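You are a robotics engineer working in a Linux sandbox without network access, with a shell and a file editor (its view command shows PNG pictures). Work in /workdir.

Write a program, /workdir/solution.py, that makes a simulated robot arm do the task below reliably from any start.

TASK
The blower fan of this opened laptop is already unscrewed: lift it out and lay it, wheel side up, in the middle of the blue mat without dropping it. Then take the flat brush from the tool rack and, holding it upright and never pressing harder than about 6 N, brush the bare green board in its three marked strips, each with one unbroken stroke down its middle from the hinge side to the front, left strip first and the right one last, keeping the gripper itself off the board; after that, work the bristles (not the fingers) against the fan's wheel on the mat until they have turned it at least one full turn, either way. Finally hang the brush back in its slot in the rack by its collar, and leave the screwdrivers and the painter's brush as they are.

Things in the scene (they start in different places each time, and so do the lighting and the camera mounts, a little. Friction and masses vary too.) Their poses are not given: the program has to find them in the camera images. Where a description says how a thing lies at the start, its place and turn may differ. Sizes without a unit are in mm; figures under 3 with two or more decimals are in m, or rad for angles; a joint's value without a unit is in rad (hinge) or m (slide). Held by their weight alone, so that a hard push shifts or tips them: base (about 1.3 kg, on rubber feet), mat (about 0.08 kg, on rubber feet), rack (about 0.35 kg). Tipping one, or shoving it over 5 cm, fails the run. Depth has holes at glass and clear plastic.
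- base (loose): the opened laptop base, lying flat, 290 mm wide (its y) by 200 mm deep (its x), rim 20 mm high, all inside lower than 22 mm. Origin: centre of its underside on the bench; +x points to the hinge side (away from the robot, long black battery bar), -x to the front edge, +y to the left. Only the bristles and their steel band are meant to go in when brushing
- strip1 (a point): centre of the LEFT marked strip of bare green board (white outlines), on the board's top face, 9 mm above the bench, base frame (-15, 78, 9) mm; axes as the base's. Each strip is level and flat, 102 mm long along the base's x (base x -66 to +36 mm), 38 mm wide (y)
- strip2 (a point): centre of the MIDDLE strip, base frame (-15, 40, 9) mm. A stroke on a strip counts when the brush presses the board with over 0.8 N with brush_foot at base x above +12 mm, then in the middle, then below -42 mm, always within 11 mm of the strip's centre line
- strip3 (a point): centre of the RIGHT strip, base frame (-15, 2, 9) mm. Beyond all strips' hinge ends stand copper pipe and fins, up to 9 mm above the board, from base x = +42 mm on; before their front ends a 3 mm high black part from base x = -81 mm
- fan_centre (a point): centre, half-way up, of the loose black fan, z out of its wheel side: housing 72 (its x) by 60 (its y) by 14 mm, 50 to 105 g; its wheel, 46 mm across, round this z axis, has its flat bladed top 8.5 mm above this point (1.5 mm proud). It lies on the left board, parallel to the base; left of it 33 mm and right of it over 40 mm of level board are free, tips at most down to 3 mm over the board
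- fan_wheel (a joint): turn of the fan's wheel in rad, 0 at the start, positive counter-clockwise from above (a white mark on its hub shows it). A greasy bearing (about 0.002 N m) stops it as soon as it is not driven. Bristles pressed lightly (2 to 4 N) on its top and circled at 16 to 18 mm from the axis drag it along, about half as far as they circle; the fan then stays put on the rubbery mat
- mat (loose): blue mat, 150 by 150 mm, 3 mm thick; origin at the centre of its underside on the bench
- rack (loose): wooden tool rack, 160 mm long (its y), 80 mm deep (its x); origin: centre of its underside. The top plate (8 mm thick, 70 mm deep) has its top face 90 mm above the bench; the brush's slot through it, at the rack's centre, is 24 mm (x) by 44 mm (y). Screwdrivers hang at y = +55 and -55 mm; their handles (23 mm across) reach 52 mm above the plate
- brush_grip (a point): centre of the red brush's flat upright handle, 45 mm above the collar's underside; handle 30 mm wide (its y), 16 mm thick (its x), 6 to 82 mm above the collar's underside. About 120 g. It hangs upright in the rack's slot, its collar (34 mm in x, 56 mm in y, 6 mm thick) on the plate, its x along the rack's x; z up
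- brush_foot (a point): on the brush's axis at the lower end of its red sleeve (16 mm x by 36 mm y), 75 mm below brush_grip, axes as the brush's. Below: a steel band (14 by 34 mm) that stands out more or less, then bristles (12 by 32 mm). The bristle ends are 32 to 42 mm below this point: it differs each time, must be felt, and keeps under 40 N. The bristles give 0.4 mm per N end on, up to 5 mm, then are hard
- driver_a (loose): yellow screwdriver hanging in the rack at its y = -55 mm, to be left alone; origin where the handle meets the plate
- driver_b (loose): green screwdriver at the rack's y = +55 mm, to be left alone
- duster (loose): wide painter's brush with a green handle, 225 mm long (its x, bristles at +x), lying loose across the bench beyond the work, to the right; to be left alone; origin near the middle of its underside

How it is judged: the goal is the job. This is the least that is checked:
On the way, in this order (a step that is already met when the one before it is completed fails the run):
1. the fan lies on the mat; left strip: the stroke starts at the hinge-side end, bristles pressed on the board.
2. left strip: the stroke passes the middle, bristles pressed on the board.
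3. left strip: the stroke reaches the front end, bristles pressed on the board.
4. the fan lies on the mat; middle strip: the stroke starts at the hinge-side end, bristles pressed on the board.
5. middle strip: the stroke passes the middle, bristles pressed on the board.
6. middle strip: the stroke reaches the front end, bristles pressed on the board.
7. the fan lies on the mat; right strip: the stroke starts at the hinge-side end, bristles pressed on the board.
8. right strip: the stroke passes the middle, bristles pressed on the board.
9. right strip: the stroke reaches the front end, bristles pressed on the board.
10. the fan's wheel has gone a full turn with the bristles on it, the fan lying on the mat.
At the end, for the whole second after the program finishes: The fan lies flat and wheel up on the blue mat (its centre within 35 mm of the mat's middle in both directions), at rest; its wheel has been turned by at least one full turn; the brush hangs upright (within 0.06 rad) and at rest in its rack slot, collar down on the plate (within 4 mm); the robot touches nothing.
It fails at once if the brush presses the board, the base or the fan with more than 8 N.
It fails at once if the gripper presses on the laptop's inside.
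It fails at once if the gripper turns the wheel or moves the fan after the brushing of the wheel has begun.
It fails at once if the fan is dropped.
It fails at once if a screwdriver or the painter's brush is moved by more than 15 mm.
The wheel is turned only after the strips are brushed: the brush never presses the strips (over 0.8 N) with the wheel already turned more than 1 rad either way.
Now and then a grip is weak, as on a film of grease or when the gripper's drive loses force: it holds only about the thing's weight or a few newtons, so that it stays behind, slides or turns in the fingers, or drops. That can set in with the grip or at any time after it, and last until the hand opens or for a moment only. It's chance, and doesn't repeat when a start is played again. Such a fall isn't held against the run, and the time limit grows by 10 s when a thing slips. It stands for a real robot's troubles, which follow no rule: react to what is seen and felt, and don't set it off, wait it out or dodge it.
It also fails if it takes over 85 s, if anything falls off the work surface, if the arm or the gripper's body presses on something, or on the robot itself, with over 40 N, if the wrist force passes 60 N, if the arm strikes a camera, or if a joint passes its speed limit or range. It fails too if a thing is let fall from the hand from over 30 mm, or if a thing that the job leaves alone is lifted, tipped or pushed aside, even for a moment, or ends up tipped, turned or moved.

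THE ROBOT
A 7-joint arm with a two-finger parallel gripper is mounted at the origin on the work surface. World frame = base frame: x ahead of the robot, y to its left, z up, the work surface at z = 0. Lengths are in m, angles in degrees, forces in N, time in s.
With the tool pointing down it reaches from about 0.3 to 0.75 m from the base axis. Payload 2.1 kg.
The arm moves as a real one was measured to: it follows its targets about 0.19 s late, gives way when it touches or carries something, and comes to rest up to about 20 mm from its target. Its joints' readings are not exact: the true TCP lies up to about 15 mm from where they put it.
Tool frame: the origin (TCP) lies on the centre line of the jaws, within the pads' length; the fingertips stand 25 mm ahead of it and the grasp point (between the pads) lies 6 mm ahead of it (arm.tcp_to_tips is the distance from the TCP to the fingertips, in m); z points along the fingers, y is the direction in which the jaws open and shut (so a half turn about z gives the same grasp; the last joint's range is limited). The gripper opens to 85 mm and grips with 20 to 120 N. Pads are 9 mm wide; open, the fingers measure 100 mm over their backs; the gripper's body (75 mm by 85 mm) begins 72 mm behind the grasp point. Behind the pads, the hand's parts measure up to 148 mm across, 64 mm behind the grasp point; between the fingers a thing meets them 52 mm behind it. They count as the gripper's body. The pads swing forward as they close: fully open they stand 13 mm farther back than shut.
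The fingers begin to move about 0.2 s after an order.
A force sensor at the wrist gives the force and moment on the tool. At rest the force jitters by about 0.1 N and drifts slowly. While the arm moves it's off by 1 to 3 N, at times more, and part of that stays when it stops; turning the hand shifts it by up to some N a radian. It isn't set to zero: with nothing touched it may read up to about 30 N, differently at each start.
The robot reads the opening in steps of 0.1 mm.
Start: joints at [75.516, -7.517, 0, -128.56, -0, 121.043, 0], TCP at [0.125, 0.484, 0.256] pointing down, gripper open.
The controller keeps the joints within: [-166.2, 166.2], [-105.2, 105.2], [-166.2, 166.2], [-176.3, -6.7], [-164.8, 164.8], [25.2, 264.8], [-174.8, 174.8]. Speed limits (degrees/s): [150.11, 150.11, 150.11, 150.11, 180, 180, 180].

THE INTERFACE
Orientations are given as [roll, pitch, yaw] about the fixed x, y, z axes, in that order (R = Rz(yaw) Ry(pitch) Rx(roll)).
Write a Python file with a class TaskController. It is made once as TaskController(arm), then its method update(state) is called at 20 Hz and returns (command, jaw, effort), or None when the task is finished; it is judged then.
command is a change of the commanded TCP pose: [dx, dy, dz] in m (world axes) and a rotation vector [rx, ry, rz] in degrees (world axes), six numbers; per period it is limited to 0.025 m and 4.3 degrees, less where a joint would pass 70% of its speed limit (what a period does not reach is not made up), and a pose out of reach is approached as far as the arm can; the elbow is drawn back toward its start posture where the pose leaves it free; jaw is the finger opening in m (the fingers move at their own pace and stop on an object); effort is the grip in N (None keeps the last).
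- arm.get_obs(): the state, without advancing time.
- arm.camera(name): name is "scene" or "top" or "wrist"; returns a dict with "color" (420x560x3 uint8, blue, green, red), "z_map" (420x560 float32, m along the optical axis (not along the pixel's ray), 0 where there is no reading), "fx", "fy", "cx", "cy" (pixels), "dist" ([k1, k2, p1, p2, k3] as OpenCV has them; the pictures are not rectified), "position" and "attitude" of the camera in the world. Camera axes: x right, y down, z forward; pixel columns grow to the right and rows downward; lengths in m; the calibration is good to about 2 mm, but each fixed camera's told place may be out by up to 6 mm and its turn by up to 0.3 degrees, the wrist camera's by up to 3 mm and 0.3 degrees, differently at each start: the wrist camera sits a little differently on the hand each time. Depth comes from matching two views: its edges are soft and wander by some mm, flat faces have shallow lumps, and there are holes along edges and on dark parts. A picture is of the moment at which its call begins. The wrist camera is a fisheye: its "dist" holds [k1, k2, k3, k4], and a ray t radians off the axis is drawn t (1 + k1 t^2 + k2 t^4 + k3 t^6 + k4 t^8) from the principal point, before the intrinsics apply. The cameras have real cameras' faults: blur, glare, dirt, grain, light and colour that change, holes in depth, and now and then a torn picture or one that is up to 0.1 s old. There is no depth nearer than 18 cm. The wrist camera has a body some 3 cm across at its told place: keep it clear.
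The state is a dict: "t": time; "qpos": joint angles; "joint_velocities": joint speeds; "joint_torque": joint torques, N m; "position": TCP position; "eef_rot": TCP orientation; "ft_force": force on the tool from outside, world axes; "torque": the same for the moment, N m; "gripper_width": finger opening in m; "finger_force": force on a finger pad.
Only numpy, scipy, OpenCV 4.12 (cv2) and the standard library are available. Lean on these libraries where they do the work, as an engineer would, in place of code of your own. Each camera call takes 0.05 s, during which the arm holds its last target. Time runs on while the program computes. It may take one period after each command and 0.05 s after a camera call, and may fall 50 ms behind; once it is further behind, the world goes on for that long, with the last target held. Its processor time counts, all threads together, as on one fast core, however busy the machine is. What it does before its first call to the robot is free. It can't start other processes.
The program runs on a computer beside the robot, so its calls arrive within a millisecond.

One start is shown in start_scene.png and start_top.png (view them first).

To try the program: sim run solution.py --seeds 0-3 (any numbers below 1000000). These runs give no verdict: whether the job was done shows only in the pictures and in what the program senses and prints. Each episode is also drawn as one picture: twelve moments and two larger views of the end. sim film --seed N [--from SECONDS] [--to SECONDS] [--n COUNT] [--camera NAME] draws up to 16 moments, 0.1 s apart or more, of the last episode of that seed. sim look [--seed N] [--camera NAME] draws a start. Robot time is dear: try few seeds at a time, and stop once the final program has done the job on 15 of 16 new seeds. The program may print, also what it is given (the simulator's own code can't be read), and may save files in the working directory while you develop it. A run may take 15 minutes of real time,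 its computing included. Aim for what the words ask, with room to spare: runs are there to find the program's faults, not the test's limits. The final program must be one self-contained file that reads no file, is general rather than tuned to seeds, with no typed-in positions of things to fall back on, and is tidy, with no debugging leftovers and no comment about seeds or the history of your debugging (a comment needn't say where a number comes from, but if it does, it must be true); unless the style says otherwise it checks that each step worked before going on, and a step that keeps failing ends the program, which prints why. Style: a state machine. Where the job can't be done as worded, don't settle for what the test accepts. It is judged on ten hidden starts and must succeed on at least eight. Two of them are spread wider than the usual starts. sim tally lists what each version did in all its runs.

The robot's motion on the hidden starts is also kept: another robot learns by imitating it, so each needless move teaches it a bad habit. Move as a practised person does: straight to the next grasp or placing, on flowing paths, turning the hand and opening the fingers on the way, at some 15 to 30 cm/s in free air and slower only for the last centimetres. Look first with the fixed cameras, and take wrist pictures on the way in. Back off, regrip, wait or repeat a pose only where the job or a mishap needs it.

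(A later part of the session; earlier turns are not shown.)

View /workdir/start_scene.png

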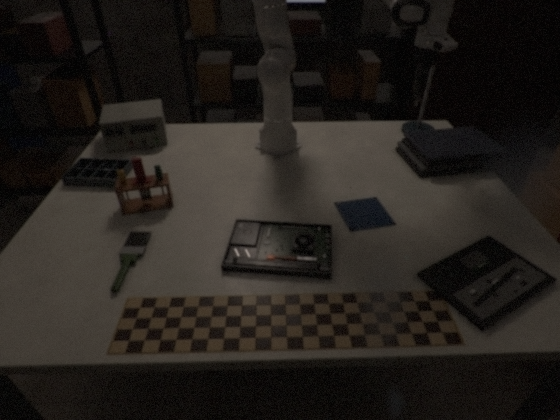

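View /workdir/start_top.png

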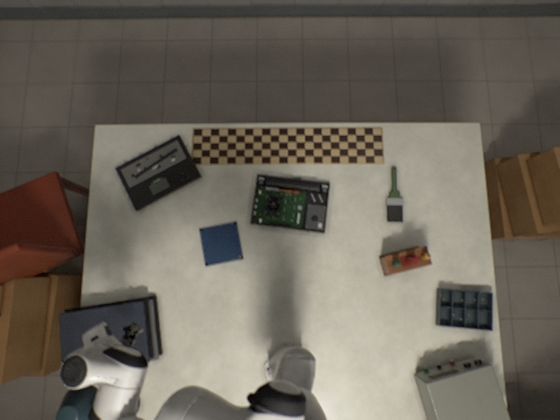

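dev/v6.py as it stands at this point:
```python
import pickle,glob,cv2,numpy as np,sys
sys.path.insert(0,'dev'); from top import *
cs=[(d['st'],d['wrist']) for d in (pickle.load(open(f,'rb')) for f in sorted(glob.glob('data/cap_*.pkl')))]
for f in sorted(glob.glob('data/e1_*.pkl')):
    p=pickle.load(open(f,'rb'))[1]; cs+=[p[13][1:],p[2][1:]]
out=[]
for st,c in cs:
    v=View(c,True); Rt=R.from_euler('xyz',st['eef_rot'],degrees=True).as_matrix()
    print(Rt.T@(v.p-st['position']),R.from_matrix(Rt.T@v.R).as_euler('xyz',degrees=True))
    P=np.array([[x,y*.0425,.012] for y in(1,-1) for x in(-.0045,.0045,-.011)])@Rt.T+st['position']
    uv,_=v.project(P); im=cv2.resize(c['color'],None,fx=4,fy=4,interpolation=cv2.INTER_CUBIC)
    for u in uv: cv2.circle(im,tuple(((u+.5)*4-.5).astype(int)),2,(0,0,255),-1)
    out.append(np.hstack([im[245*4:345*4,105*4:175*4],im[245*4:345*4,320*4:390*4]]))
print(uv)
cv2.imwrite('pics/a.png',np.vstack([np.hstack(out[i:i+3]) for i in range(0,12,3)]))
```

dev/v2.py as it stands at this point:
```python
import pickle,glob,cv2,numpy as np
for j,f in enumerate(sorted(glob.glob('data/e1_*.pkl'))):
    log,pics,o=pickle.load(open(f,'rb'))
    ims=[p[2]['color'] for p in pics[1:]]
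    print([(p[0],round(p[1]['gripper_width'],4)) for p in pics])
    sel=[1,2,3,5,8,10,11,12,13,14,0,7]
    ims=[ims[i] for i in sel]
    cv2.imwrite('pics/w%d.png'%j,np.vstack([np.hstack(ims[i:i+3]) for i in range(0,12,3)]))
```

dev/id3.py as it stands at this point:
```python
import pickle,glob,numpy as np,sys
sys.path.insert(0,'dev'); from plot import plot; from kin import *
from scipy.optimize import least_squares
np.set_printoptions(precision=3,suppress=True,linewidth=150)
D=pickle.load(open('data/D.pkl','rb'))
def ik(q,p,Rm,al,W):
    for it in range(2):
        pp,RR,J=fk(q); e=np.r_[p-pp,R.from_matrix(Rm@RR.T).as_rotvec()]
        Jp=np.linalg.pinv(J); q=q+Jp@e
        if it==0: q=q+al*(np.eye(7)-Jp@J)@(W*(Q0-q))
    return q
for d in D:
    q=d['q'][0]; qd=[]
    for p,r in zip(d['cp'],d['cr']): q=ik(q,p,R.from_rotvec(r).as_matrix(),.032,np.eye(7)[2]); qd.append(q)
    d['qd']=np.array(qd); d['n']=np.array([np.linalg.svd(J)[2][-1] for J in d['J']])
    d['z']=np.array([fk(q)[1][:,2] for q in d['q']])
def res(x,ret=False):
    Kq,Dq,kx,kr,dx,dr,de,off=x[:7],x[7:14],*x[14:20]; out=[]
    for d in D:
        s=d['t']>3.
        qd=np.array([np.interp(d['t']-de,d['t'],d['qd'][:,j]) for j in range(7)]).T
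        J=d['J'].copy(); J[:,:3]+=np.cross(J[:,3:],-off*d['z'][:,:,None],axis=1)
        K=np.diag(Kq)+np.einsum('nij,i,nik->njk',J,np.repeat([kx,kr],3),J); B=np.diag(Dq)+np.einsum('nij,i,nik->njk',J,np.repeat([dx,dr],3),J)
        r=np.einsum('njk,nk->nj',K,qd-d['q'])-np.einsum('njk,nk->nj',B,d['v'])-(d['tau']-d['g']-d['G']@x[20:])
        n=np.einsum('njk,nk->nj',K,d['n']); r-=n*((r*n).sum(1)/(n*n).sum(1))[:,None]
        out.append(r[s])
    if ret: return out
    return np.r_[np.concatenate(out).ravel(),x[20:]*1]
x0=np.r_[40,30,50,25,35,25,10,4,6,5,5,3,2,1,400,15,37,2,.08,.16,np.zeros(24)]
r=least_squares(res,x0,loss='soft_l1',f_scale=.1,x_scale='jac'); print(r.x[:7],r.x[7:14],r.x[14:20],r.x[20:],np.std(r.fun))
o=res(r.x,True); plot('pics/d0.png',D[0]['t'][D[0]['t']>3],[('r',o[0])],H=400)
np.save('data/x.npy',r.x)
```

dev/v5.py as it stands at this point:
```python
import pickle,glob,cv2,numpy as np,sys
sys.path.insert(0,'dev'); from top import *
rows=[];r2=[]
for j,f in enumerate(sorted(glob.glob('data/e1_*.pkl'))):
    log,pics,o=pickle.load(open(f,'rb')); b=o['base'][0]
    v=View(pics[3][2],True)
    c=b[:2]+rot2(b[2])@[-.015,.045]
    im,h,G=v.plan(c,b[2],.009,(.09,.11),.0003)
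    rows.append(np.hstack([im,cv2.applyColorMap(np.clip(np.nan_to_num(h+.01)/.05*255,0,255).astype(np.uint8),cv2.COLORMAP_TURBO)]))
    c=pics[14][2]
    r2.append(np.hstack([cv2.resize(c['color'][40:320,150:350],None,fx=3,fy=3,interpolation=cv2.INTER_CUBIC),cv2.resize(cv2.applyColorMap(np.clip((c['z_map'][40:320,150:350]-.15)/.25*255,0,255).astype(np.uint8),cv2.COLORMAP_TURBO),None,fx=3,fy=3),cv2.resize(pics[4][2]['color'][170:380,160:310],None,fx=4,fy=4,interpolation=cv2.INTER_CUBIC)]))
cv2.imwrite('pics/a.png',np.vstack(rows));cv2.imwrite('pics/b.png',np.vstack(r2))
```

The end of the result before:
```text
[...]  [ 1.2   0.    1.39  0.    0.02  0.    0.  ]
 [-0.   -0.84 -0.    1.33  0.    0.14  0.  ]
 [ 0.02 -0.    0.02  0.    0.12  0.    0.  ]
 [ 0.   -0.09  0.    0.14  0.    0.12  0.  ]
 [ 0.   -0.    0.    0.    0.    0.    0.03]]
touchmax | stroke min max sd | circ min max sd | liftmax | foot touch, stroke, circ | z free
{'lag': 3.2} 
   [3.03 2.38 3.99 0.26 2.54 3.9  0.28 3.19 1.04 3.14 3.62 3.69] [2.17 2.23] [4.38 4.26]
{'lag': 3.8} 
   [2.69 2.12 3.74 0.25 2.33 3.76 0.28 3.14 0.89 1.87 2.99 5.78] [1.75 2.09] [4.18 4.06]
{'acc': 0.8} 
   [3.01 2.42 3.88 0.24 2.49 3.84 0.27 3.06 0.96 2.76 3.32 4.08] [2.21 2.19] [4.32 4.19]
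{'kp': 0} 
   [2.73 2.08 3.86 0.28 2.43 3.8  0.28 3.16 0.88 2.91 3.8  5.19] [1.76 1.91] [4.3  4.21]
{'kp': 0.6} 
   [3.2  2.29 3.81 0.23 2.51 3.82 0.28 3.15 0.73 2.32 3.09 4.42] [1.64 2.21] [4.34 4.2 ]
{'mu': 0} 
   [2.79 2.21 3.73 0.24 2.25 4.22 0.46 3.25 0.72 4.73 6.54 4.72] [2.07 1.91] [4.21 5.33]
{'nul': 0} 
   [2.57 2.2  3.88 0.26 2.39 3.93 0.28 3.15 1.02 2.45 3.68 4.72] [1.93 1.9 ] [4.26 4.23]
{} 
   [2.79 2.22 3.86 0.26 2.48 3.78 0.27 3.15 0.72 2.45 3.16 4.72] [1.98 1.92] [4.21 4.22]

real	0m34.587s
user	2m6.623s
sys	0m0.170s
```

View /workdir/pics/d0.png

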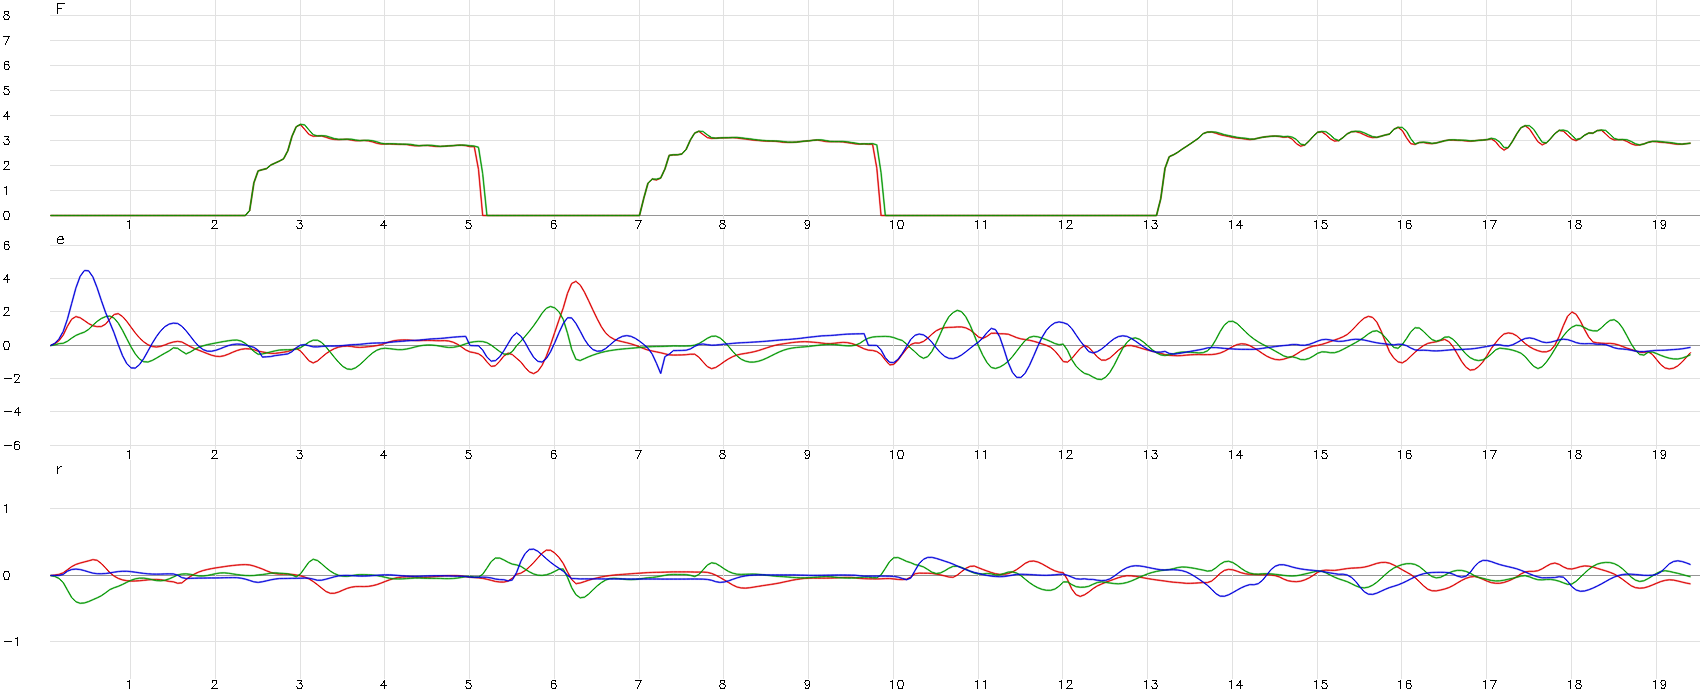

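```bash
cd /workdir; cat > dev/vision.py <<'E'
import itertools
import cv2
import numpy as np
from scipy.spatial.transform import Rotation

MM = 0.001
# ---------------------------------------------------------------------------------------------- pictures


def turn(yaw):
    c, s = np.cos(yaw), np.sin(yaw)
    return np.array([[c, -s, 0], [s, c, 0], [0, 0, 1]])


def on(place, x=0., y=0., z=0.):
    """World position of a point given in the frame of a place [x, y, z, yaw]."""
    return place[:3] + turn(place[3]) @ [x, y, z]


def sample(image, pixels, interpolation=cv2.INTER_LINEAR):
    return cv2.remap(image, pixels.astype(np.float32), None, interpolation)


class Picture:
    """One camera frame. Wrist frames also know the hand's pose and which pixels the hand hides."""

    def __init__(self, frame, state=None, mount_error=np.zeros(3), near=0.185):
        self.frame = frame
        self.colour = frame['color'].astype(np.float32)
        self.rotation = Rotation.from_euler('xyz', frame['attitude'], degrees=True).as_matrix()
        self.position = np.array(frame['position'])
        self.fisheye = state is not None
        self.clear = np.ones(frame['z_map'].shape, np.uint8)
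        if self.fisheye:
            self.hand_rotation = Rotation.from_euler('xyz', state['eef_rot'], degrees=True).as_matrix()
            self.hand_position = np.array(state['position'])
            self.position += self.hand_rotation @ mount_error
            close = cv2.morphologyEx(np.uint8(frame['z_map'] < near), cv2.MORPH_OPEN, np.ones((5, 5)))
            labels = cv2.connectedComponents(close)[1]
            hand = np.isin(labels, np.unique(labels[-1])) & (close > 0)
            self.clear = cv2.erode(np.uint8(~hand), np.ones((7, 7)))

    def project(self, points):
        """Pixels and depths of world points."""
        local = (points - self.position) @ self.rotation
        x, y = local[..., 0] / local[..., 2], local[..., 1] / local[..., 2]
        r2, f, k = x * x + y * y + 1e-12, self.frame, self.frame['dist']
        if self.fisheye:
            angle = np.arctan(np.sqrt(r2))
            gain = angle * np.polyval([*k[::-1], 1], angle ** 2) / np.sqrt(r2)
            u, v = x * gain, y * gain
        else:
            gain = np.polyval([k[4], k[1], k[0], 1], r2)
            u = x * gain + 2 * k[2] * x * y + k[3] * (r2 + 2 * x * x)
            v = y * gain + 2 * k[3] * x * y + k[2] * (r2 + 2 * y * y)
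        return np.stack([u * f['fx'] + f['cx'], v * f['fy'] + f['cy']], -1), local[..., 2]

    def from_hand(self, points):
        return points @ self.hand_rotation.T + self.hand_position


class Plan:
    """A picture redrawn to scale on the level plane through a place; rows follow its x, columns its y."""

    def __init__(self, picture, place, half_x, half_y, cell):
        self.place, self.cell = np.array(place), cell
        xs, ys = (np.arange(-round(half / cell), round(half / cell) + 1) * cell for half in (half_x, half_y))
        self.x, self.y = np.meshgrid(xs, ys, indexing='ij')
        pixels, depth = picture.project(np.dstack([self.x, self.y, 0 * self.x]) @ turn(place[3]).T + place[:3])
        self.colour = sample(picture.colour, pixels)
        self.seen = sample(picture.clear, pixels, cv2.INTER_NEAREST) > 0
        measured = sample(picture.frame['z_map'], pixels, cv2.INTER_NEAREST)
        self.ranged = self.seen & (measured > 0)
        self.height = np.where(self.ranged, (picture.position[2] - place[2]) * (1 - measured / depth), 0)

    def spots(self, size):
        """How much brighter than its surroundings each cell is, for marks narrower than size (0 to 1)."""
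        grey = np.log(self.colour.mean(2) + 12)
        width = 2 * round(size / self.cell / 2) + 1
        lift = cv2.morphologyEx(grey, cv2.MORPH_TOPHAT, np.ones((width, width)))
        return np.clip(lift / 0.4, 0, 1) * self.seen

    def match(self, layers, patches, turns):
        """Best place of a pattern among the feature layers, and the share of the pattern's weight found there.

        Each patch is (x0, x1, y0, y1, weight per layer) in mm; later patches cover earlier ones.
        """
        features = np.dstack(layers).astype(np.float32)
        corners = [np.array([[x0, y0], [x0, y1], [x1, y1], [x1, y0]]) * MM / self.cell for x0, x1, y0, y1, _ in patches]
        half = np.ceil(np.max([np.abs(np.vstack(corners) @ turn(a)[:2, :2].T).max(0) for a in turns], 0)).astype(int) + 1
        extent = int(np.abs(corners).max()) + 2
        fine = np.zeros((4 * (2 * extent + 1),) * 2 + (len(layers),), np.float32)
        for corner, patch in zip(corners, patches):
            (r0, c0), (r1, c1) = np.round(4 * (corner[[0, 2]] + extent + 0.5)).astype(int)
            fine[r0:r1, c0:c1] = patch[4]
        pattern = cv2.resize(fine, (2 * extent + 1,) * 2, interpolation=cv2.INTER_AREA)
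        scores = []
        for angle in turns:
            warp = cv2.getRotationMatrix2D((extent, extent), np.degrees(angle), 1)
            warp[:, 2] += half[::-1] - extent
            turned = cv2.warpAffine(pattern, warp, tuple(2 * half[::-1] + 1))
            scores.append(cv2.matchTemplate(features, turned, cv2.TM_CCORR))
        scores = np.array(scores) / np.abs(pattern).sum()
        index, row, column = peak(scores)
        offset = (np.array([row, column]) + half - np.array(self.x.shape) // 2) * self.cell
        yaw = self.place[3] + np.interp(index, np.arange(len(turns)), turns)
        return np.r_[on(self.place, *offset), yaw], scores.max()


def peak(scores):
    """Index of an array's maximum, refined by a parabola along each axis."""
    best = np.array(np.unravel_index(np.argmax(scores), scores.shape))
    refined = best.astype(float)
    for axis, step in enumerate(np.eye(scores.ndim, dtype=int)):
        if 0 < best[axis] < scores.shape[axis] - 1:
            before, at, after = (scores[tuple(best + k * step)] for k in (-1, 0, 1))
            refined[axis] += (after - before) / (2 * (2 * at - before - after) + 1e-12)
    return refined


def degrees(limit, step):
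    return np.radians(np.arange(-limit, limit + step / 2, step))


def tint(colour, channel):
    """Lead of one colour channel over the stronger of the other two, as a share of the brightness."""
    others = np.delete(colour, channel, -1).max(-1)
    return (colour[..., channel] - others) / (colour.mean(-1) + 12)


def signed(values, threshold, width):
    return np.clip((values - threshold) / width, -1, 1)


BLUE, GREEN, RED = range(3)
BOARD_TOP, MAT_TOP, PLATE_TOP = 9 * MM, 3 * MM, 90 * MM

# ---------------------------------------------------------------------------------------------- top camera

# Layers: dark, green, blue, tall.
BASE_FROM_ABOVE = [(-115, 115, -160, 160, (-1, 0, 0, 0)), (-100, 100, -145, 145, (.5, 0, 0, 0)),
                   (55, 100, -145, 145, (1, -1, 0, 0)), (-85, 45, -135, -70, (0, -1, 0, 0)),
                   (-85, 40, -50, 130, (0, 1, 0, 0)), (-50, 20, 35, 95, (.5, 0, 0, 0))]
MAT_FROM_ABOVE = [(-95, 95, -95, 95, (-1, 0, -1, 0)), (-75, 75, -75, 75, (1, 0, 1, -1))]
RACK_FROM_ABOVE = [(-60, 60, -105, 105, (0, 0, 0, -1)), (-37, 37, -82, 82, (0, -.3, -.3, 1))]


def survey(picture):
    """Rough places of the base, the mat and the rack, each with its match score."""
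    def layers(plan):
        colour = plan.colour * (150 / bench_colour)
        return [signed(-colour.mean(2), -108, 15), signed(tint(colour, GREEN), .06, .06),
                signed(tint(colour, BLUE), .08, .08), signed(plan.height + plan.place[2], .05, .02) * plan.ranged]

    reach = np.array([0.5, 0, 0, 0])
    bench = Plan(picture, reach, .3, .5, 10 * MM)
    brightness = bench.colour.mean(2)
    bench_colour = np.median(bench.colour[brightness > np.percentile(brightness, 30)], 0)
    found = {}
    for name, level, patches, limit in (('base', BOARD_TOP, BASE_FROM_ABOVE, 60), ('mat', MAT_TOP, MAT_FROM_ABOVE, 45),
                                        ('rack', PLATE_TOP, RACK_FROM_ABOVE, 80)):
        wide = Plan(picture, reach + [0, 0, level, 0], .44, .72, 8 * MM)
        place, _ = wide.match(layers(wide), patches, degrees(limit, 7.5))
        near = Plan(picture, place, .17, .21, 3 * MM)
        found[name] = near.match(layers(near), patches, degrees(7.5, 2.5))
    return found


# ---------------------------------------------------------------------------------------------- wrist camera

STRIP_Y = np.array([78, 40, 2]) * MM
STRIP_MIDDLE = np.array([-15, 40]) * MM
STRIP_LINES = ([(x - 3, x + 3, -60, 60, -.3) for x in (-51, 51)] + [(-54, 54, y - 3, y + 3, -.3) for y in (-57, -19, 19, 57)]
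               + [(x - 1, x + 1, -57, 57, 1) for x in (-51, 51)] + [(-51, 51, y - 1, y + 1, 1) for y in (-57, -19, 19, 57)])


def level_of(plan, region):
    """Height of the plan's centre on a plane fitted to the region's depth readings, or None."""
    region = region & plan.ranged
    if region.sum() < 40:
        return None
    design = np.c_[np.ones(region.sum()), plan.x[region], plan.y[region]]
    heights = plan.height[region]
    plane = np.array([np.median(heights), 0, 0])
    for band in (4 * MM, 2 * MM, 1.2 * MM):
        kept = np.abs(heights - design @ plane) < band
        plane = np.linalg.lstsq(design[kept], heights[kept], rcond=None)[0]
    return plan.place[2] + plane[0]


def find_strips(picture, guess):
    """Centre of the middle strip on the board's top face."""
    rough = Plan(picture, guess, .06, .08, 2 * MM)
    level = level_of(rough, tint(rough.colour, GREEN) > .05)
    if level is None:
        return None
    plan = Plan(picture, np.r_[guess[:2], level, guess[3]], .09, .095, 1 * MM)
    place, score = plan.match([plan.spots(4 * MM)], STRIP_LINES, degrees(6, 1.5))
    return place,score
E
cat > dev/t1.py <<'E'
import pickle,glob,sys,time; sys.path.insert(0,'dev')
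from vision import *
cv2.setNumThreads(1)
np.set_printoptions(precision=4,suppress=True,linewidth=160)
for f in sorted(glob.glob('data/cap_*.pkl')):
    t=time.process_time(); o=survey(Picture(pickle.load(open(f,'rb'))['top'])); print(*[(v[0][[0,1,3]],round(float(v[1]),2)) for v in o.values()],round(time.process_time()-t,3))
for f in sorted(glob.glob('data/e1_*.pkl')):
    log,pics,o=pickle.load(open(f,'rb')); b=survey(Picture(pics[0][2]))['base'][0]; g=np.r_[on(b,-.015,.04),b[3]]; print('top',g)
    for i in (2,3,4,5,7,11):
        t=time.process_time(); p=Picture(pics[i][2],pics[i][1]); pl,sc=find_strips(p,g); t=time.process_time()-t
        ss=[]; dz=np.arange(-8,8.1,1)*MM
        for d in dz:
            pp=Plan(p,pl+[0,0,d,0],.065,.07,.5*MM); ss.append(pp.match([pp.spots(.004)],STRIP_LINES,degrees(.8,.4))[1])
        print(pics[i][1]['position'][2].round(3),pl,round(sc,2),round(t,3),'scale dz',peak(np.array(ss))-8)
E
python3 dev/t1.py
```

```text
(array([ 0.5505, -0.0735, -0.1939]), 0.71) (array([ 0.5315, -0.3826, -0.2998]), 0.94) (array([ 0.4463,  0.3083, -0.1746]), 0.92) 0.422
(array([0.434 , 0.0007, 0.0486]), 0.67) (array([ 0.5515, -0.2848,  0.014 ]), 0.96) (array([0.5594, 0.3516, 0.3022]), 0.93) 0.399
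(array([0.5605, 0.1422, 0.1797]), 0.82) (array([0.4229, 0.3885, 0.0215]), 0.9) (array([ 0.4667, -0.3065,  0.0021]), 0.89) 0.417
(array([ 0.557 , -0.0357, -0.1662]), 0.82) (array([ 0.4805, -0.3813, -0.209 ]), 0.96) (array([0.4835, 0.4128, 0.0847]), 0.89) 0.402
(array([ 0.6647,  0.    , -0.174 ]), 0.73) (array([ 0.48  ,  0.2457, -0.0238]), 0.81) (array([ 0.4629, -0.371 , -0.084 ]), 0.9) 0.398
(array([ 0.5147,  0.0927, -0.0908]), 0.78) (array([ 0.3879, -0.2529, -0.1578]), 0.97) (array([0.4778, 0.3765, 0.186 ]), 0.86) 0.398
(array([ 0.4722, -0.0018, -0.0995]), 0.78) (array([ 0.5414,  0.3755, -0.123 ]), 0.96) (array([ 0.4648, -0.3209,  0.0114]), 0.93) 0.378
(array([ 0.5443,  0.1003, -0.0837]), 0.7) (array([ 0.5269, -0.3354,  0.2126]), 0.96) (array([0.5751, 0.3951, 0.1601]), 0.91) 0.375
top [0.5386 0.1789 0.009  0.1797]
0.227 [0.5554 0.1647 0.0149 0.1716] 0.48 0.031 scale dz [2.3821]
0.137 [0.5539 0.1667 0.0149 0.1745] 0.43 0.032 scale dz [2.0821]
0.083 [0.5527 0.168  0.0149 0.1752] 0.4 0.028 scale dz [1.9081]
0.083 [0.5527 0.1679 0.0149 0.1756] 0.36 0.027 scale dz [1.8664]
0.083 [0.5526 0.1678 0.0148 0.176 ] 0.32 0.025 scale dz [1.81]
0.141 [0.5526 0.1708 0.0149 0.1747] 0.39 0.02 scale dz [0.9428]
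top [ 0.5434 -0.0313  0.009  -0.1939]
0.227 [ 0.5546 -0.0317  0.0166 -0.201 ] 0.38 0.024 scale dz [0.3185]
0.137 [ 0.5539 -0.0292  0.0163 -0.1996] 0.39 0.022 scale dz [0.3858]
0.083 [ 0.5535 -0.0274  0.016  -0.195 ] 0.33 0.025 scale dz [0.4751]
0.083 [ 0.5536 -0.0274  0.016  -0.1965] 0.33 0.027 scale dz [0.537]
0.083 [ 0.5534 -0.0274  0.0161 -0.1937] 0.26 0.028 scale dz [0.3868]
0.141 [ 0.5513 -0.0267  0.0163 -0.199 ] 0.4 0.027 scale dz [-0.0935]
```

```bash
cd /workdir; python3 - <<'E'
s=open('dev/vision.py').read()
s=s[:s.index("def find_strips")]
s=s.replace("from scipy.spatial","from scipy.optimize import least_squares\nfrom scipy.spatial")
s+='''def along(segments, spacing):
    """Points spread over line segments (given in mm), each paired with one a little farther along."""
    pairs = []
    for start, end in np.array(segments, float) * MM:
        length = np.linalg.norm(end - start)
        count = max(2, round(length / spacing))
        points = start + np.outer((np.arange(count) + .5) / count, end - start)
        pairs.append(np.stack([points, points + (end - start) / length * MM], 1))
    return np.vstack(pairs)


def fit_lines(pixels_at, strength_at, start, spread, reaches):
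    """Fit pose parameters so that a line model lies on the lines of a picture.

    pixels_at(parameters) projects the model's point pairs; strength_at(pixels) rates the samples of a short
    scan across each line. Returns the parameters and the share of points that found their line.
    """
    values = np.array(start, float)
    for reach in reaches:
        pixels = pixels_at(values)
        normals = (pixels[:, 1] - pixels[:, 0]) @ [[0, 1], [-1, 0]]
        normals /= np.linalg.norm(normals, axis=1, keepdims=True)
        steps = np.arange(-reach - 1, reach + 1.25, .5)
        strength = strength_at(pixels[:, :1] + steps[:, None] * normals[:, None])[:, 1:-1]
        weights = np.clip(strength - .6 * strength.max(1, keepdims=True), 0, None)
        weights *= np.abs(np.arange(strength.shape[1]) - strength.argmax(1)[:, None]) <= 3
        usable = strength.max(1) > 1
        if usable.sum() < 3 * len(values):
            return values, 0.
        offsets = (weights @ steps[1:-1])[usable] / weights.sum(1)[usable]
        slopes = np.array([((pixels_at(values + nudge) - pixels)[:, 0] * normals).sum(1)[usable] * 100
                           for nudge in np.diag(spread) / 100]).T
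        change = least_squares(lambda d: np.r_[slopes @ d - offsets, d + (values - start) / spread], 0 * values,
                               jac=lambda d: np.vstack([slopes, np.eye(len(d))]), loss='cauchy', f_scale=reach / 4,
                               max_nfev=8).x
        values = values + change * spread
    return values, np.sum(np.abs(slopes @ change - offsets) < 1.2) / len(pixels)


STRIP_POINTS = along([[(x, -57, 0), (x, 57, 0)] for x in (-51, 51)]
                     + [[(-51, y, 0), (51, y, 0)] for y in (-57, -19, 19, 57)], 4 * MM)


def find_strips(picture, guess):
    """Centre of the middle strip on the board's top face; its height comes from the size of the outlines."""
    rough = Plan(picture, guess, .06, .08, 2 * MM)
    level = level_of(rough, tint(rough.colour, GREEN) > .05)
    if level is None:
        return None
    plan = Plan(picture, np.r_[guess[:2], level, guess[3]], .09, .095, 1 * MM)
    place, _ = plan.match([plan.spots(4 * MM)], STRIP_LINES, degrees(6, 1.5))
    grey = np.log(picture.colour.mean(2) + 12)
    lines = cv2.morphologyEx(grey, cv2.MORPH_TOPHAT, np.ones((7, 7))) * picture.clear / .1

    def pixels_at(v):
        return picture.project(STRIP_POINTS @ (Rotation.from_rotvec([*v[4:], 0]).as_matrix() @ turn(v[3])).T + v[:3])[0]

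    values, share = fit_lines(pixels_at, lambda scan: sample(lines, scan), np.r_[place, 0, 0],
                              np.array([.01, .01, .01, .05, .02, .02]), (4, 3))
    return values, share, level


FINGER_POINTS = along([[(x0, side * y0, z0), (x1, side * y1, z1)] for side in (-1, 1) for x0, y0, z0, x1, y1, z1 in
                       ((-4.5, 42.5, 12, 4.5, 42.5, 12), (4.5, 42.5, 12, 4.5, 42.5, -8), (-4.5, 42.5, 12, -4.5, 49, 12))],
                      .7 * MM)


def find_mount_error(pictures):
    """How far the wrist camera sits from its told place (hand axes), from the tips of the open fingers."""
    def pixels_at(error):
        return pictures[0].project(pictures[0].from_hand(FINGER_POINTS - error) + told - pictures[0].position)[0]

    told = pictures[0].position
    logs = [np.log(picture.colour + 12) for picture in pictures]

    def contrast(scan):
        return np.mean([np.minimum(np.linalg.norm(np.gradient(sample(log, scan), axis=1), axis=2), .15) for log in logs], 0) / .015

    pixels = pixels_at(np.zeros(3))
    normals = (pixels[:, 1] - pixels[:, 0]) @ [[0, 1], [-1, 0]]
    normals /= np.linalg.norm(normals, axis=1, keepdims=True)
    steps = np.arange(-14, 14.25, .5)
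    shifts = np.array(list(itertools.product(np.arange(-4, 4.1, .5), np.arange(-4, 4.1, .5), np.arange(-3, 3.1)))) * MM
    slopes = np.array([(pixels_at(axis * MM) - pixels)[:, 0] / MM for axis in np.eye(3)])
    scores = []
    rows = np.arange(len(pixels))
    strength = contrast(pixels[:, :1] + steps[:, None] * normals[:, None])
    columns = np.clip(np.round((shifts @ (slopes * normals).sum(2) - steps[0]) / .5), 0, len(steps) - 1).astype(int)
    best = shifts[strength[rows, columns].sum(1).argmax()]
    return fit_lines(pixels_at, contrast, best, np.full(3, 3 * MM), (2, 2))


FAN_SIZE = np.array([72, 60, 14]) * MM
SCREWS = np.array([[31, 25], [-31, 25], [-31, -25]])
# Layers: level with the fan's top, bright spot.
FAN_TOP = ([(-44, 44, -38, 38, (-1, 0)), (-36, 36, -30, 30, (1, -1)), (-26, 32, -25, 25, (0, 0))]
           + [(x - 2.5, x + 2.5, y - 2.5, y + 2.5, (1, 20)) for x, y in SCREWS])


def spot_near(plan, spots, centre, radius):
    """Centre and area of the bright mark within a radius of a point of the plan, or None."""
    window = np.hypot(plan.x - centre[0], plan.y - centre[1]) < radius
    count, _, stats, centres = cv2.connectedComponentsWithStats(np.uint8(window & (spots > .6)))
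    if count < 2:
        return None
    largest = 1 + stats[1:, cv2.CC_STAT_AREA].argmax()
    if stats[largest, cv2.CC_STAT_AREA] * plan.cell ** 2 < 7 * MM ** 2:
        return None
    return (centres[largest, ::-1] - np.array(spots.shape) // 2) * plan.cell


def find_fan(picture, guess, reach=.02, swing=10):
    """Centre of the housing's top face, from the outline and the screws that show only on the wheel side."""
    plan = Plan(picture, guess, .06 + reach, .06 + reach, 1.25 * MM)
    raised = signed(-np.abs(plan.height), -7 * MM, 2 * MM) * plan.ranged
    place, score = plan.match([raised, plan.spots(7 * MM)], FAN_TOP, degrees(swing, 4))
    plan = Plan(picture, place, .042, .036, .5 * MM)
    spots = plan.spots(7 * MM)
    pairs = [(screw, spot_near(plan, spots, screw, 5 * MM)) for screw in SCREWS * MM]
    pairs = np.array([pair for pair in pairs if pair[1] is not None])
    if len(pairs) < 2:
        return None
    model, seen = (pairs[:, k] @ [1, 1j] for k in (0, 1))
    scale = np.vdot(model - model.mean(), seen - seen.mean()) / np.sum(np.abs(model - model.mean()) ** 2)
    centre = seen.mean() - scale * model.mean()
    frame = (np.abs(plan.x) < 34 * MM) & (np.abs(plan.y) < 28 * MM) & (np.hypot(plan.x, plan.y) > 28 * MM)
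    return np.r_[on(place, centre.real, centre.imag), place[3] + np.angle(scale)], score, abs(scale), level_of(plan, frame), pairs[:,1], spot_near(plan,spots,[0,0],.01)


def find_mat(picture, guess):
    """Centre of the mat's top face."""
    rough = Plan(picture, guess, .1, .1, 3 * MM)
    level = level_of(rough, tint(rough.colour, BLUE) > .1)
    if level is None:
        return None
    plan = Plan(picture, np.r_[guess[:2], level, guess[3]], .135, .135, 2.5 * MM)
    blue = signed(tint(plan.colour, BLUE), .1, .05) * plan.seen
    return plan.match([blue], [(-90, 90, -90, 90, -1), (-75, 75, -75, 75, 1), (-55, 55, -55, 55, .1)], degrees(6, 3))


def redness(colour):
    """High on the brush's red plastic, low on wood, board, mat and bench."""
    return (colour[..., RED] - 1.5 * colour[..., GREEN] + .5 * colour[..., BLUE]) / (colour.mean(-1) + 12)


def box_edges(x, y, z0, z1):
    corners = list(itertools.product((-x, x), (-y, y), (z0, z1)))
    return [(a, b) for a, b in itertools.combinations(corners, 2) if np.count_nonzero(np.subtract(a, b)) == 1]


BRUSH_BOXES = [box_edges(17, 28, 0, 6), box_edges(8, 15, 6, 82)]
BRUSH_POINTS = along(BRUSH_BOXES[0] + BRUSH_BOXES[1], 2 * MM)


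def fit_brush(picture, to_world, start, spread, reaches, points=BRUSH_POINTS):
    """Fit the outline of the collar and handle; to_world(points, parameters) poses the brush."""
    red = cv2.GaussianBlur(redness(picture.colour), (0, 0), 1)
    values = start
    for stage in (reaches[:1], reaches[1:]):
        shape = np.zeros(red.shape, np.float32)
        for box in BRUSH_BOXES:
            corners = picture.project(to_world(np.reshape(box, (-1, 3)) * MM, values))[0]
            cv2.fillConvexPoly(shape, cv2.convexHull(np.int32(corners * 16)), 1, shift=4)
        pixels = picture.project(to_world(points, values))[0]
        across = (pixels[:, 1] - pixels[:, 0]) @ [[0, 1], [-1, 0]]
        across *= 2 / np.linalg.norm(across, axis=1, keepdims=True)
        inward = np.diff(sample(shape, np.stack([pixels[:, 0] - across, pixels[:, 0] + across], 1)))
        rim = np.abs(inward[:, 0]) > .9
        values, share = fit_lines(lambda v: picture.project(to_world(points[rim], v))[0],
                                  lambda scan: np.gradient(sample(red, scan), axis=1) * inward[rim] / .012,
                                  values, spread, stage)
    return values, share, picture.project(to_world(points[rim], values))[0][:,0]


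def find_rack(picture, guess):
    """Centre of the slot on the plate's top face."""
    rough = Plan(picture, guess, .05, .09, 2 * MM)
    level = level_of(rough, (np.abs(rough.height) < .025) & (tint(rough.colour, RED) > .05))
    if level is None:
        return None
    plan = Plan(picture, np.r_[guess[:2], level, guess[3]], .09, .13, 1.5 * MM)
    plate = signed(plan.height, -15 * MM, 8 * MM) * plan.ranged
    return plan.match([plate], [(-45, 45, -90, 90, -1), (-35, 35, -80, 80, 1), (-25, 25, -70, 70, 0)], degrees(8, 2))


def find_hanging_brush(picture, slot):
    def to_world(points, v):
        return points @ turn(v[2]).T + [v[0], v[1], slot[2]]
    return fit_brush(picture, to_world, slot[[0, 1, 3]], np.array([.01, .01, .1]), (8, 4, 3))
'''
open('dev/vision.py','w').write(s)
E
cat > dev/t2.py <<'E'
import pickle,glob,sys,time; sys.path.insert(0,'dev')
from vision import *
import vision
cv2.setNumThreads(1)
np.set_printoptions(precision=4,suppress=True,linewidth=190)
def T(f,*a):
    t=time.process_time(); r=f(*a); return r,round(time.process_time()-t,3)
out=[];o2=[]
def show(p,e):
    uv=p.project(p.from_hand(FINGER_POINTS[:,0]-e))[0]; im=cv2.resize(p.frame['color'],None,fx=4,fy=4,interpolation=cv2.INTER_CUBIC)
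    for u in uv: cv2.circle(im,tuple(((u+.5)*4-.5).round().astype(int)),1,(0,0,255),-1)
    out.append(np.hstack([im[245*4:315*4,105*4:175*4],im[245*4:315*4,320*4:390*4]]))
for f in sorted(glob.glob('data/cap_*.pkl')):
    d=pickle.load(open(f,'rb')); p=Picture(d['wrist'],d['st']); r=T(find_mount_error,[p]); print(r); show(p,r[0][0])
for f in sorted(glob.glob('data/e1_*.pkl')):
    log,pics,o=pickle.load(open(f,'rb')); sv=survey(Picture(pics[0][2])); b=sv['base'][0]; g=np.r_[on(b,-.015,.04),b[3]]
    P=[None]+[Picture(p[2],p[1]) for p in pics[1:]]
    for ids in ([1,2,3,4],[13]): r=find_mount_error([P[i] for i in ids]); print(ids,r); show(P[ids[-1]],r[0])
    for i in (2,3,4,7,11):
        r=T(find_strips,P[i],g); print(r); s=r[0][0][:4]
        print('    fan',T(find_fan,P[i],np.r_[on(s,0,.026,.014),s[3]]))
    print('mat',sv['mat'],T(find_mat,P[12],sv['mat'][0]))
    for i in (13,14,15):
        r=T(find_rack,P[i],sv['rack'][0]); print('rack',r); r=T(find_hanging_brush,P[i],r[0][0]); print('  ',r[0][:2],r[1])
        im=cv2.resize(P[i].frame['color'],None,fx=4,fy=4,interpolation=cv2.INTER_CUBIC)
        for u in r[0][2]: cv2.circle(im,tuple(((u+.5)*4-.5).round().astype(int)),1,(0,255,0),-1)
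        c=(r[0][2].mean(0)*4).astype(int); o2.append(im[c[1]-220:c[1]+220,c[0]-140:c[0]+140])
cv2.imwrite('pics/a.png',np.vstack([np.hstack(out[i:i+3]) for i in range(0,12,3)]+[np.hstack(o2)]))
E
python3 dev/t2.py
```

View /workdir/pics/a.png

```text
((array([-0.0018,  0.0012,  0.004 ]), np.float64(0.7941176470588235)), 0.017)
((array([-0.0001,  0.0005,  0.004 ]), np.float64(0.8235294117647058)), 0.012)
((array([-0.0016, -0.0018,  0.0027]), np.float64(0.8725490196078431)), 0.01)
((array([-0.0025,  0.0008,  0.0018]), np.float64(0.8823529411764706)), 0.01)
((array([ 0.0002,  0.0004, -0.0006]), np.float64(0.803921568627451)), 0.007)
((array([0.0015, 0.0011, 0.0005]), np.float64(0.8235294117647058)), 0.01)
((array([-0.0004, -0.0003,  0.0034]), np.float64(0.8725490196078431)), 0.01)
((array([-0.0005,  0.0012,  0.0041]), np.float64(0.803921568627451)), 0.007)
[1, 2, 3, 4] (array([-0.0018, -0.0018,  0.002 ]), np.float64(0.9215686274509803))
[13] (array([-0.0016, -0.0019,  0.002 ]), np.float64(0.9803921568627451))
((array([ 0.5549,  0.1649,  0.0166,  0.1682, -0.0062, -0.0127]), np.float64(0.91875), np.float64(0.014909354262140993)), 0.041)
    fan ((array([0.5496, 0.1901, 0.0306, 0.1539]), np.float32(0.61803675), np.float64(1.00504937521326), np.float64(0.028661151820410395), array([[ 0.0315,  0.0251],
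       [-0.0313,  0.0247],
       [-0.0305, -0.0252]]), array([0.0072, 0.0001])), 0.032)
((array([ 0.5533,  0.1669,  0.0161,  0.171 , -0.0061, -0.0203]), np.float64(0.875), np.float64(0.014892645190296882)), 0.043)
    fan ((array([0.5479, 0.1919, 0.0301, 0.1504]), np.float32(0.6280292), np.float64(1.0038158765948748), np.float64(0.028733964304631546), array([[ 0.0317,  0.0248],
       [-0.0312,  0.0247],
       [-0.0303, -0.0251]]), array([0.0074, 0.0002])), 0.03)
((array([ 0.5522,  0.1682,  0.0159,  0.1731, -0.006 , -0.0208]), np.float64(0.8125), np.float64(0.014872662625888194)), 0.044)
    fan ((array([0.5466, 0.1936, 0.0299, 0.1639]), np.float32(0.6394268), np.float64(1.001917754482702), np.float64(0.028681964849217333), array([[ 0.0313,  0.0255],
       [-0.031 ,  0.0249],
       [-0.0304, -0.0249]]), array([0.0076, 0.0001])), 0.029)
((array([ 0.5522,  0.168 ,  0.0159,  0.1732, -0.0043, -0.0189]), np.float64(0.6875), np.float64(0.01483512698311161)), 0.029)
    fan ((array([0.5467, 0.1934, 0.0299, 0.1575]), np.float32(0.52556247), np.float64(1.0021611021281778), np.float64(0.02853991737825763), array([[ 0.0316,  0.0254],
       [-0.0308,  0.025 ],
       [-0.0303, -0.0248]]), array([0.0076, 0.0003])), 0.022)
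((array([ 0.5524,  0.1709,  0.0156,  0.1711, -0.0069, -0.0249]), np.float64(0.81875), np.float64(0.014852685481983506)), 0.032)
    fan ((array([0.5471, 0.196 , 0.0296, 0.1545]), np.float32(0.6036673), np.float64(1.006480927816269), np.float64(0.02867026719091299), array([[ 0.0315,  0.0255],
       [-0.0316,  0.0255],
       [-0.0309, -0.0244]]), array([0.0069, 0.0012])), 0.02)
mat (array([0.4229, 0.3885, 0.003 , 0.0215]), np.float32(0.8989566)) ((array([0.4427, 0.3825, 0.0082, 0.0353]), np.float32(0.7266344)), 0.008)
rack ((array([ 0.472 , -0.3288,  0.0949, -0.0445]), np.float32(0.89536077)), 0.016)
   (array([ 0.4719, -0.3285, -0.0455]), np.float64(0.9344262295081968)) 0.016
rack ((array([ 0.4723, -0.327 ,  0.0952, -0.0383]), np.float32(0.8908357)), 0.02)
   (array([ 0.4723, -0.3269, -0.0376]), np.float64(0.9081632653061225)) 0.02
rack ((array([ 0.4706, -0.3254,  0.0911, -0.0653]), np.float32(0.7738948)), 0.042)
   (array([ 0.4709, -0.3254, -0.0727]), np.float64(0.5578231292517006)) 0.023
[1, 2, 3, 4] (array([-0.0018,  0.001 ,  0.0032]), np.float64(0.9411764705882353))
[13] (array([-0.0016,  0.001 ,  0.0039]), np.float64(0.8333333333333334))
((array([ 0.5546, -0.0319,  0.016 , -0.2058, -0.017 , -0.0106]), np.float64(0.83125), np.float64(0.016609411616517758)), 0.037)
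    fan ((array([ 0.5608, -0.0054,  0.03  , -0.1815]), np.float32(0.6303048), np.float64(1.002144894543965), np.float64(0.029860248433525815), array([[ 0.0313,  0.0249],
       [-0.031 ,  0.025 ],
       [-0.031 , -0.025 ]]), array([ 0.0072, -0.0001])), 0.048)
((array([ 0.5537, -0.029 ,  0.0162, -0.2015, -0.0171, -0.0135]), np.float64(0.78125), np.float64(0.01627528664615139)), 0.046)
    fan ((array([ 0.5599, -0.0028,  0.0302, -0.18  ]), np.float32(0.6417678), np.float64(0.99988759800659), np.float64(0.029686986527607203), array([[ 0.0313,  0.0247],
       [-0.0309,  0.0251],
       [-0.0311, -0.0248]]), array([ 0.0073, -0.0001])), 0.029)
((array([ 0.5533, -0.0273,  0.0161, -0.1999, -0.015 , -0.0133]), np.float64(0.7375), np.float64(0.01602641661042442)), 0.043)
    fan ((array([ 0.5594, -0.0011,  0.0301, -0.1768]), np.float32(0.6371588), np.float64(0.9994611421895712), np.float64(0.029454049045313284), array([[ 0.0315,  0.0251],
       [-0.0307,  0.025 ],
       [-0.0306, -0.0247]]), array([0.0074, 0.    ])), 0.032)
((array([ 0.5533, -0.0273,  0.0163, -0.1987, -0.0124, -0.0095]), np.float64(0.6), np.float64(0.01605199774131164)), 0.035)
    fan ((array([ 0.5591, -0.0011,  0.0303, -0.1753]), np.float32(0.47668839), np.float64(0.9931339318413313), np.float64(0.02931937769833346), array([[-0.0302,  0.0249],
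       [-0.0307, -0.0247]]), array([ 0.0076, -0.0005])), 0.022)
((array([ 0.5511, -0.0266,  0.0157, -0.2027, -0.0215, -0.0258]), np.float64(0.80625), np.float64(0.016314971401440823)), 0.035)
    fan ((array([ 0.5575, -0.0008,  0.0297, -0.1805]), np.float32(0.63278586), np.float64(1.0042311884237785), np.float64(0.029821230141391614), array([[ 0.0314,  0.0253],
       [-0.0314,  0.0252],
       [-0.0313, -0.0243]]), array([0.0069, 0.0012])), 0.028)
mat (array([ 0.5315, -0.3826,  0.003 , -0.2998]), np.float32(0.94254565)) ((array([ 0.536 , -0.3941,  0.0112, -0.3036]), np.float32(0.7427562)), 0.009)
rack ((array([ 0.4578,  0.3097,  0.0969, -0.2097]), np.float32(0.8782203)), 0.018)
   (array([ 0.4576,  0.3089, -0.2048]), np.float64(0.8341708542713567)) 0.02
rack ((array([ 0.4561,  0.3106,  0.0966, -0.205 ]), np.float32(0.87422633)), 0.015)
   (array([ 0.4558,  0.3102, -0.2009]), np.float64(0.6887755102040817)) 0.015
rack ((array([ 0.4578,  0.305 ,  0.0965, -0.2078]), np.float32(0.88345766)), 0.015)
   (array([ 0.4576,  0.3057, -0.2025]), np.float64(0.6951219512195121)) 0.013
```

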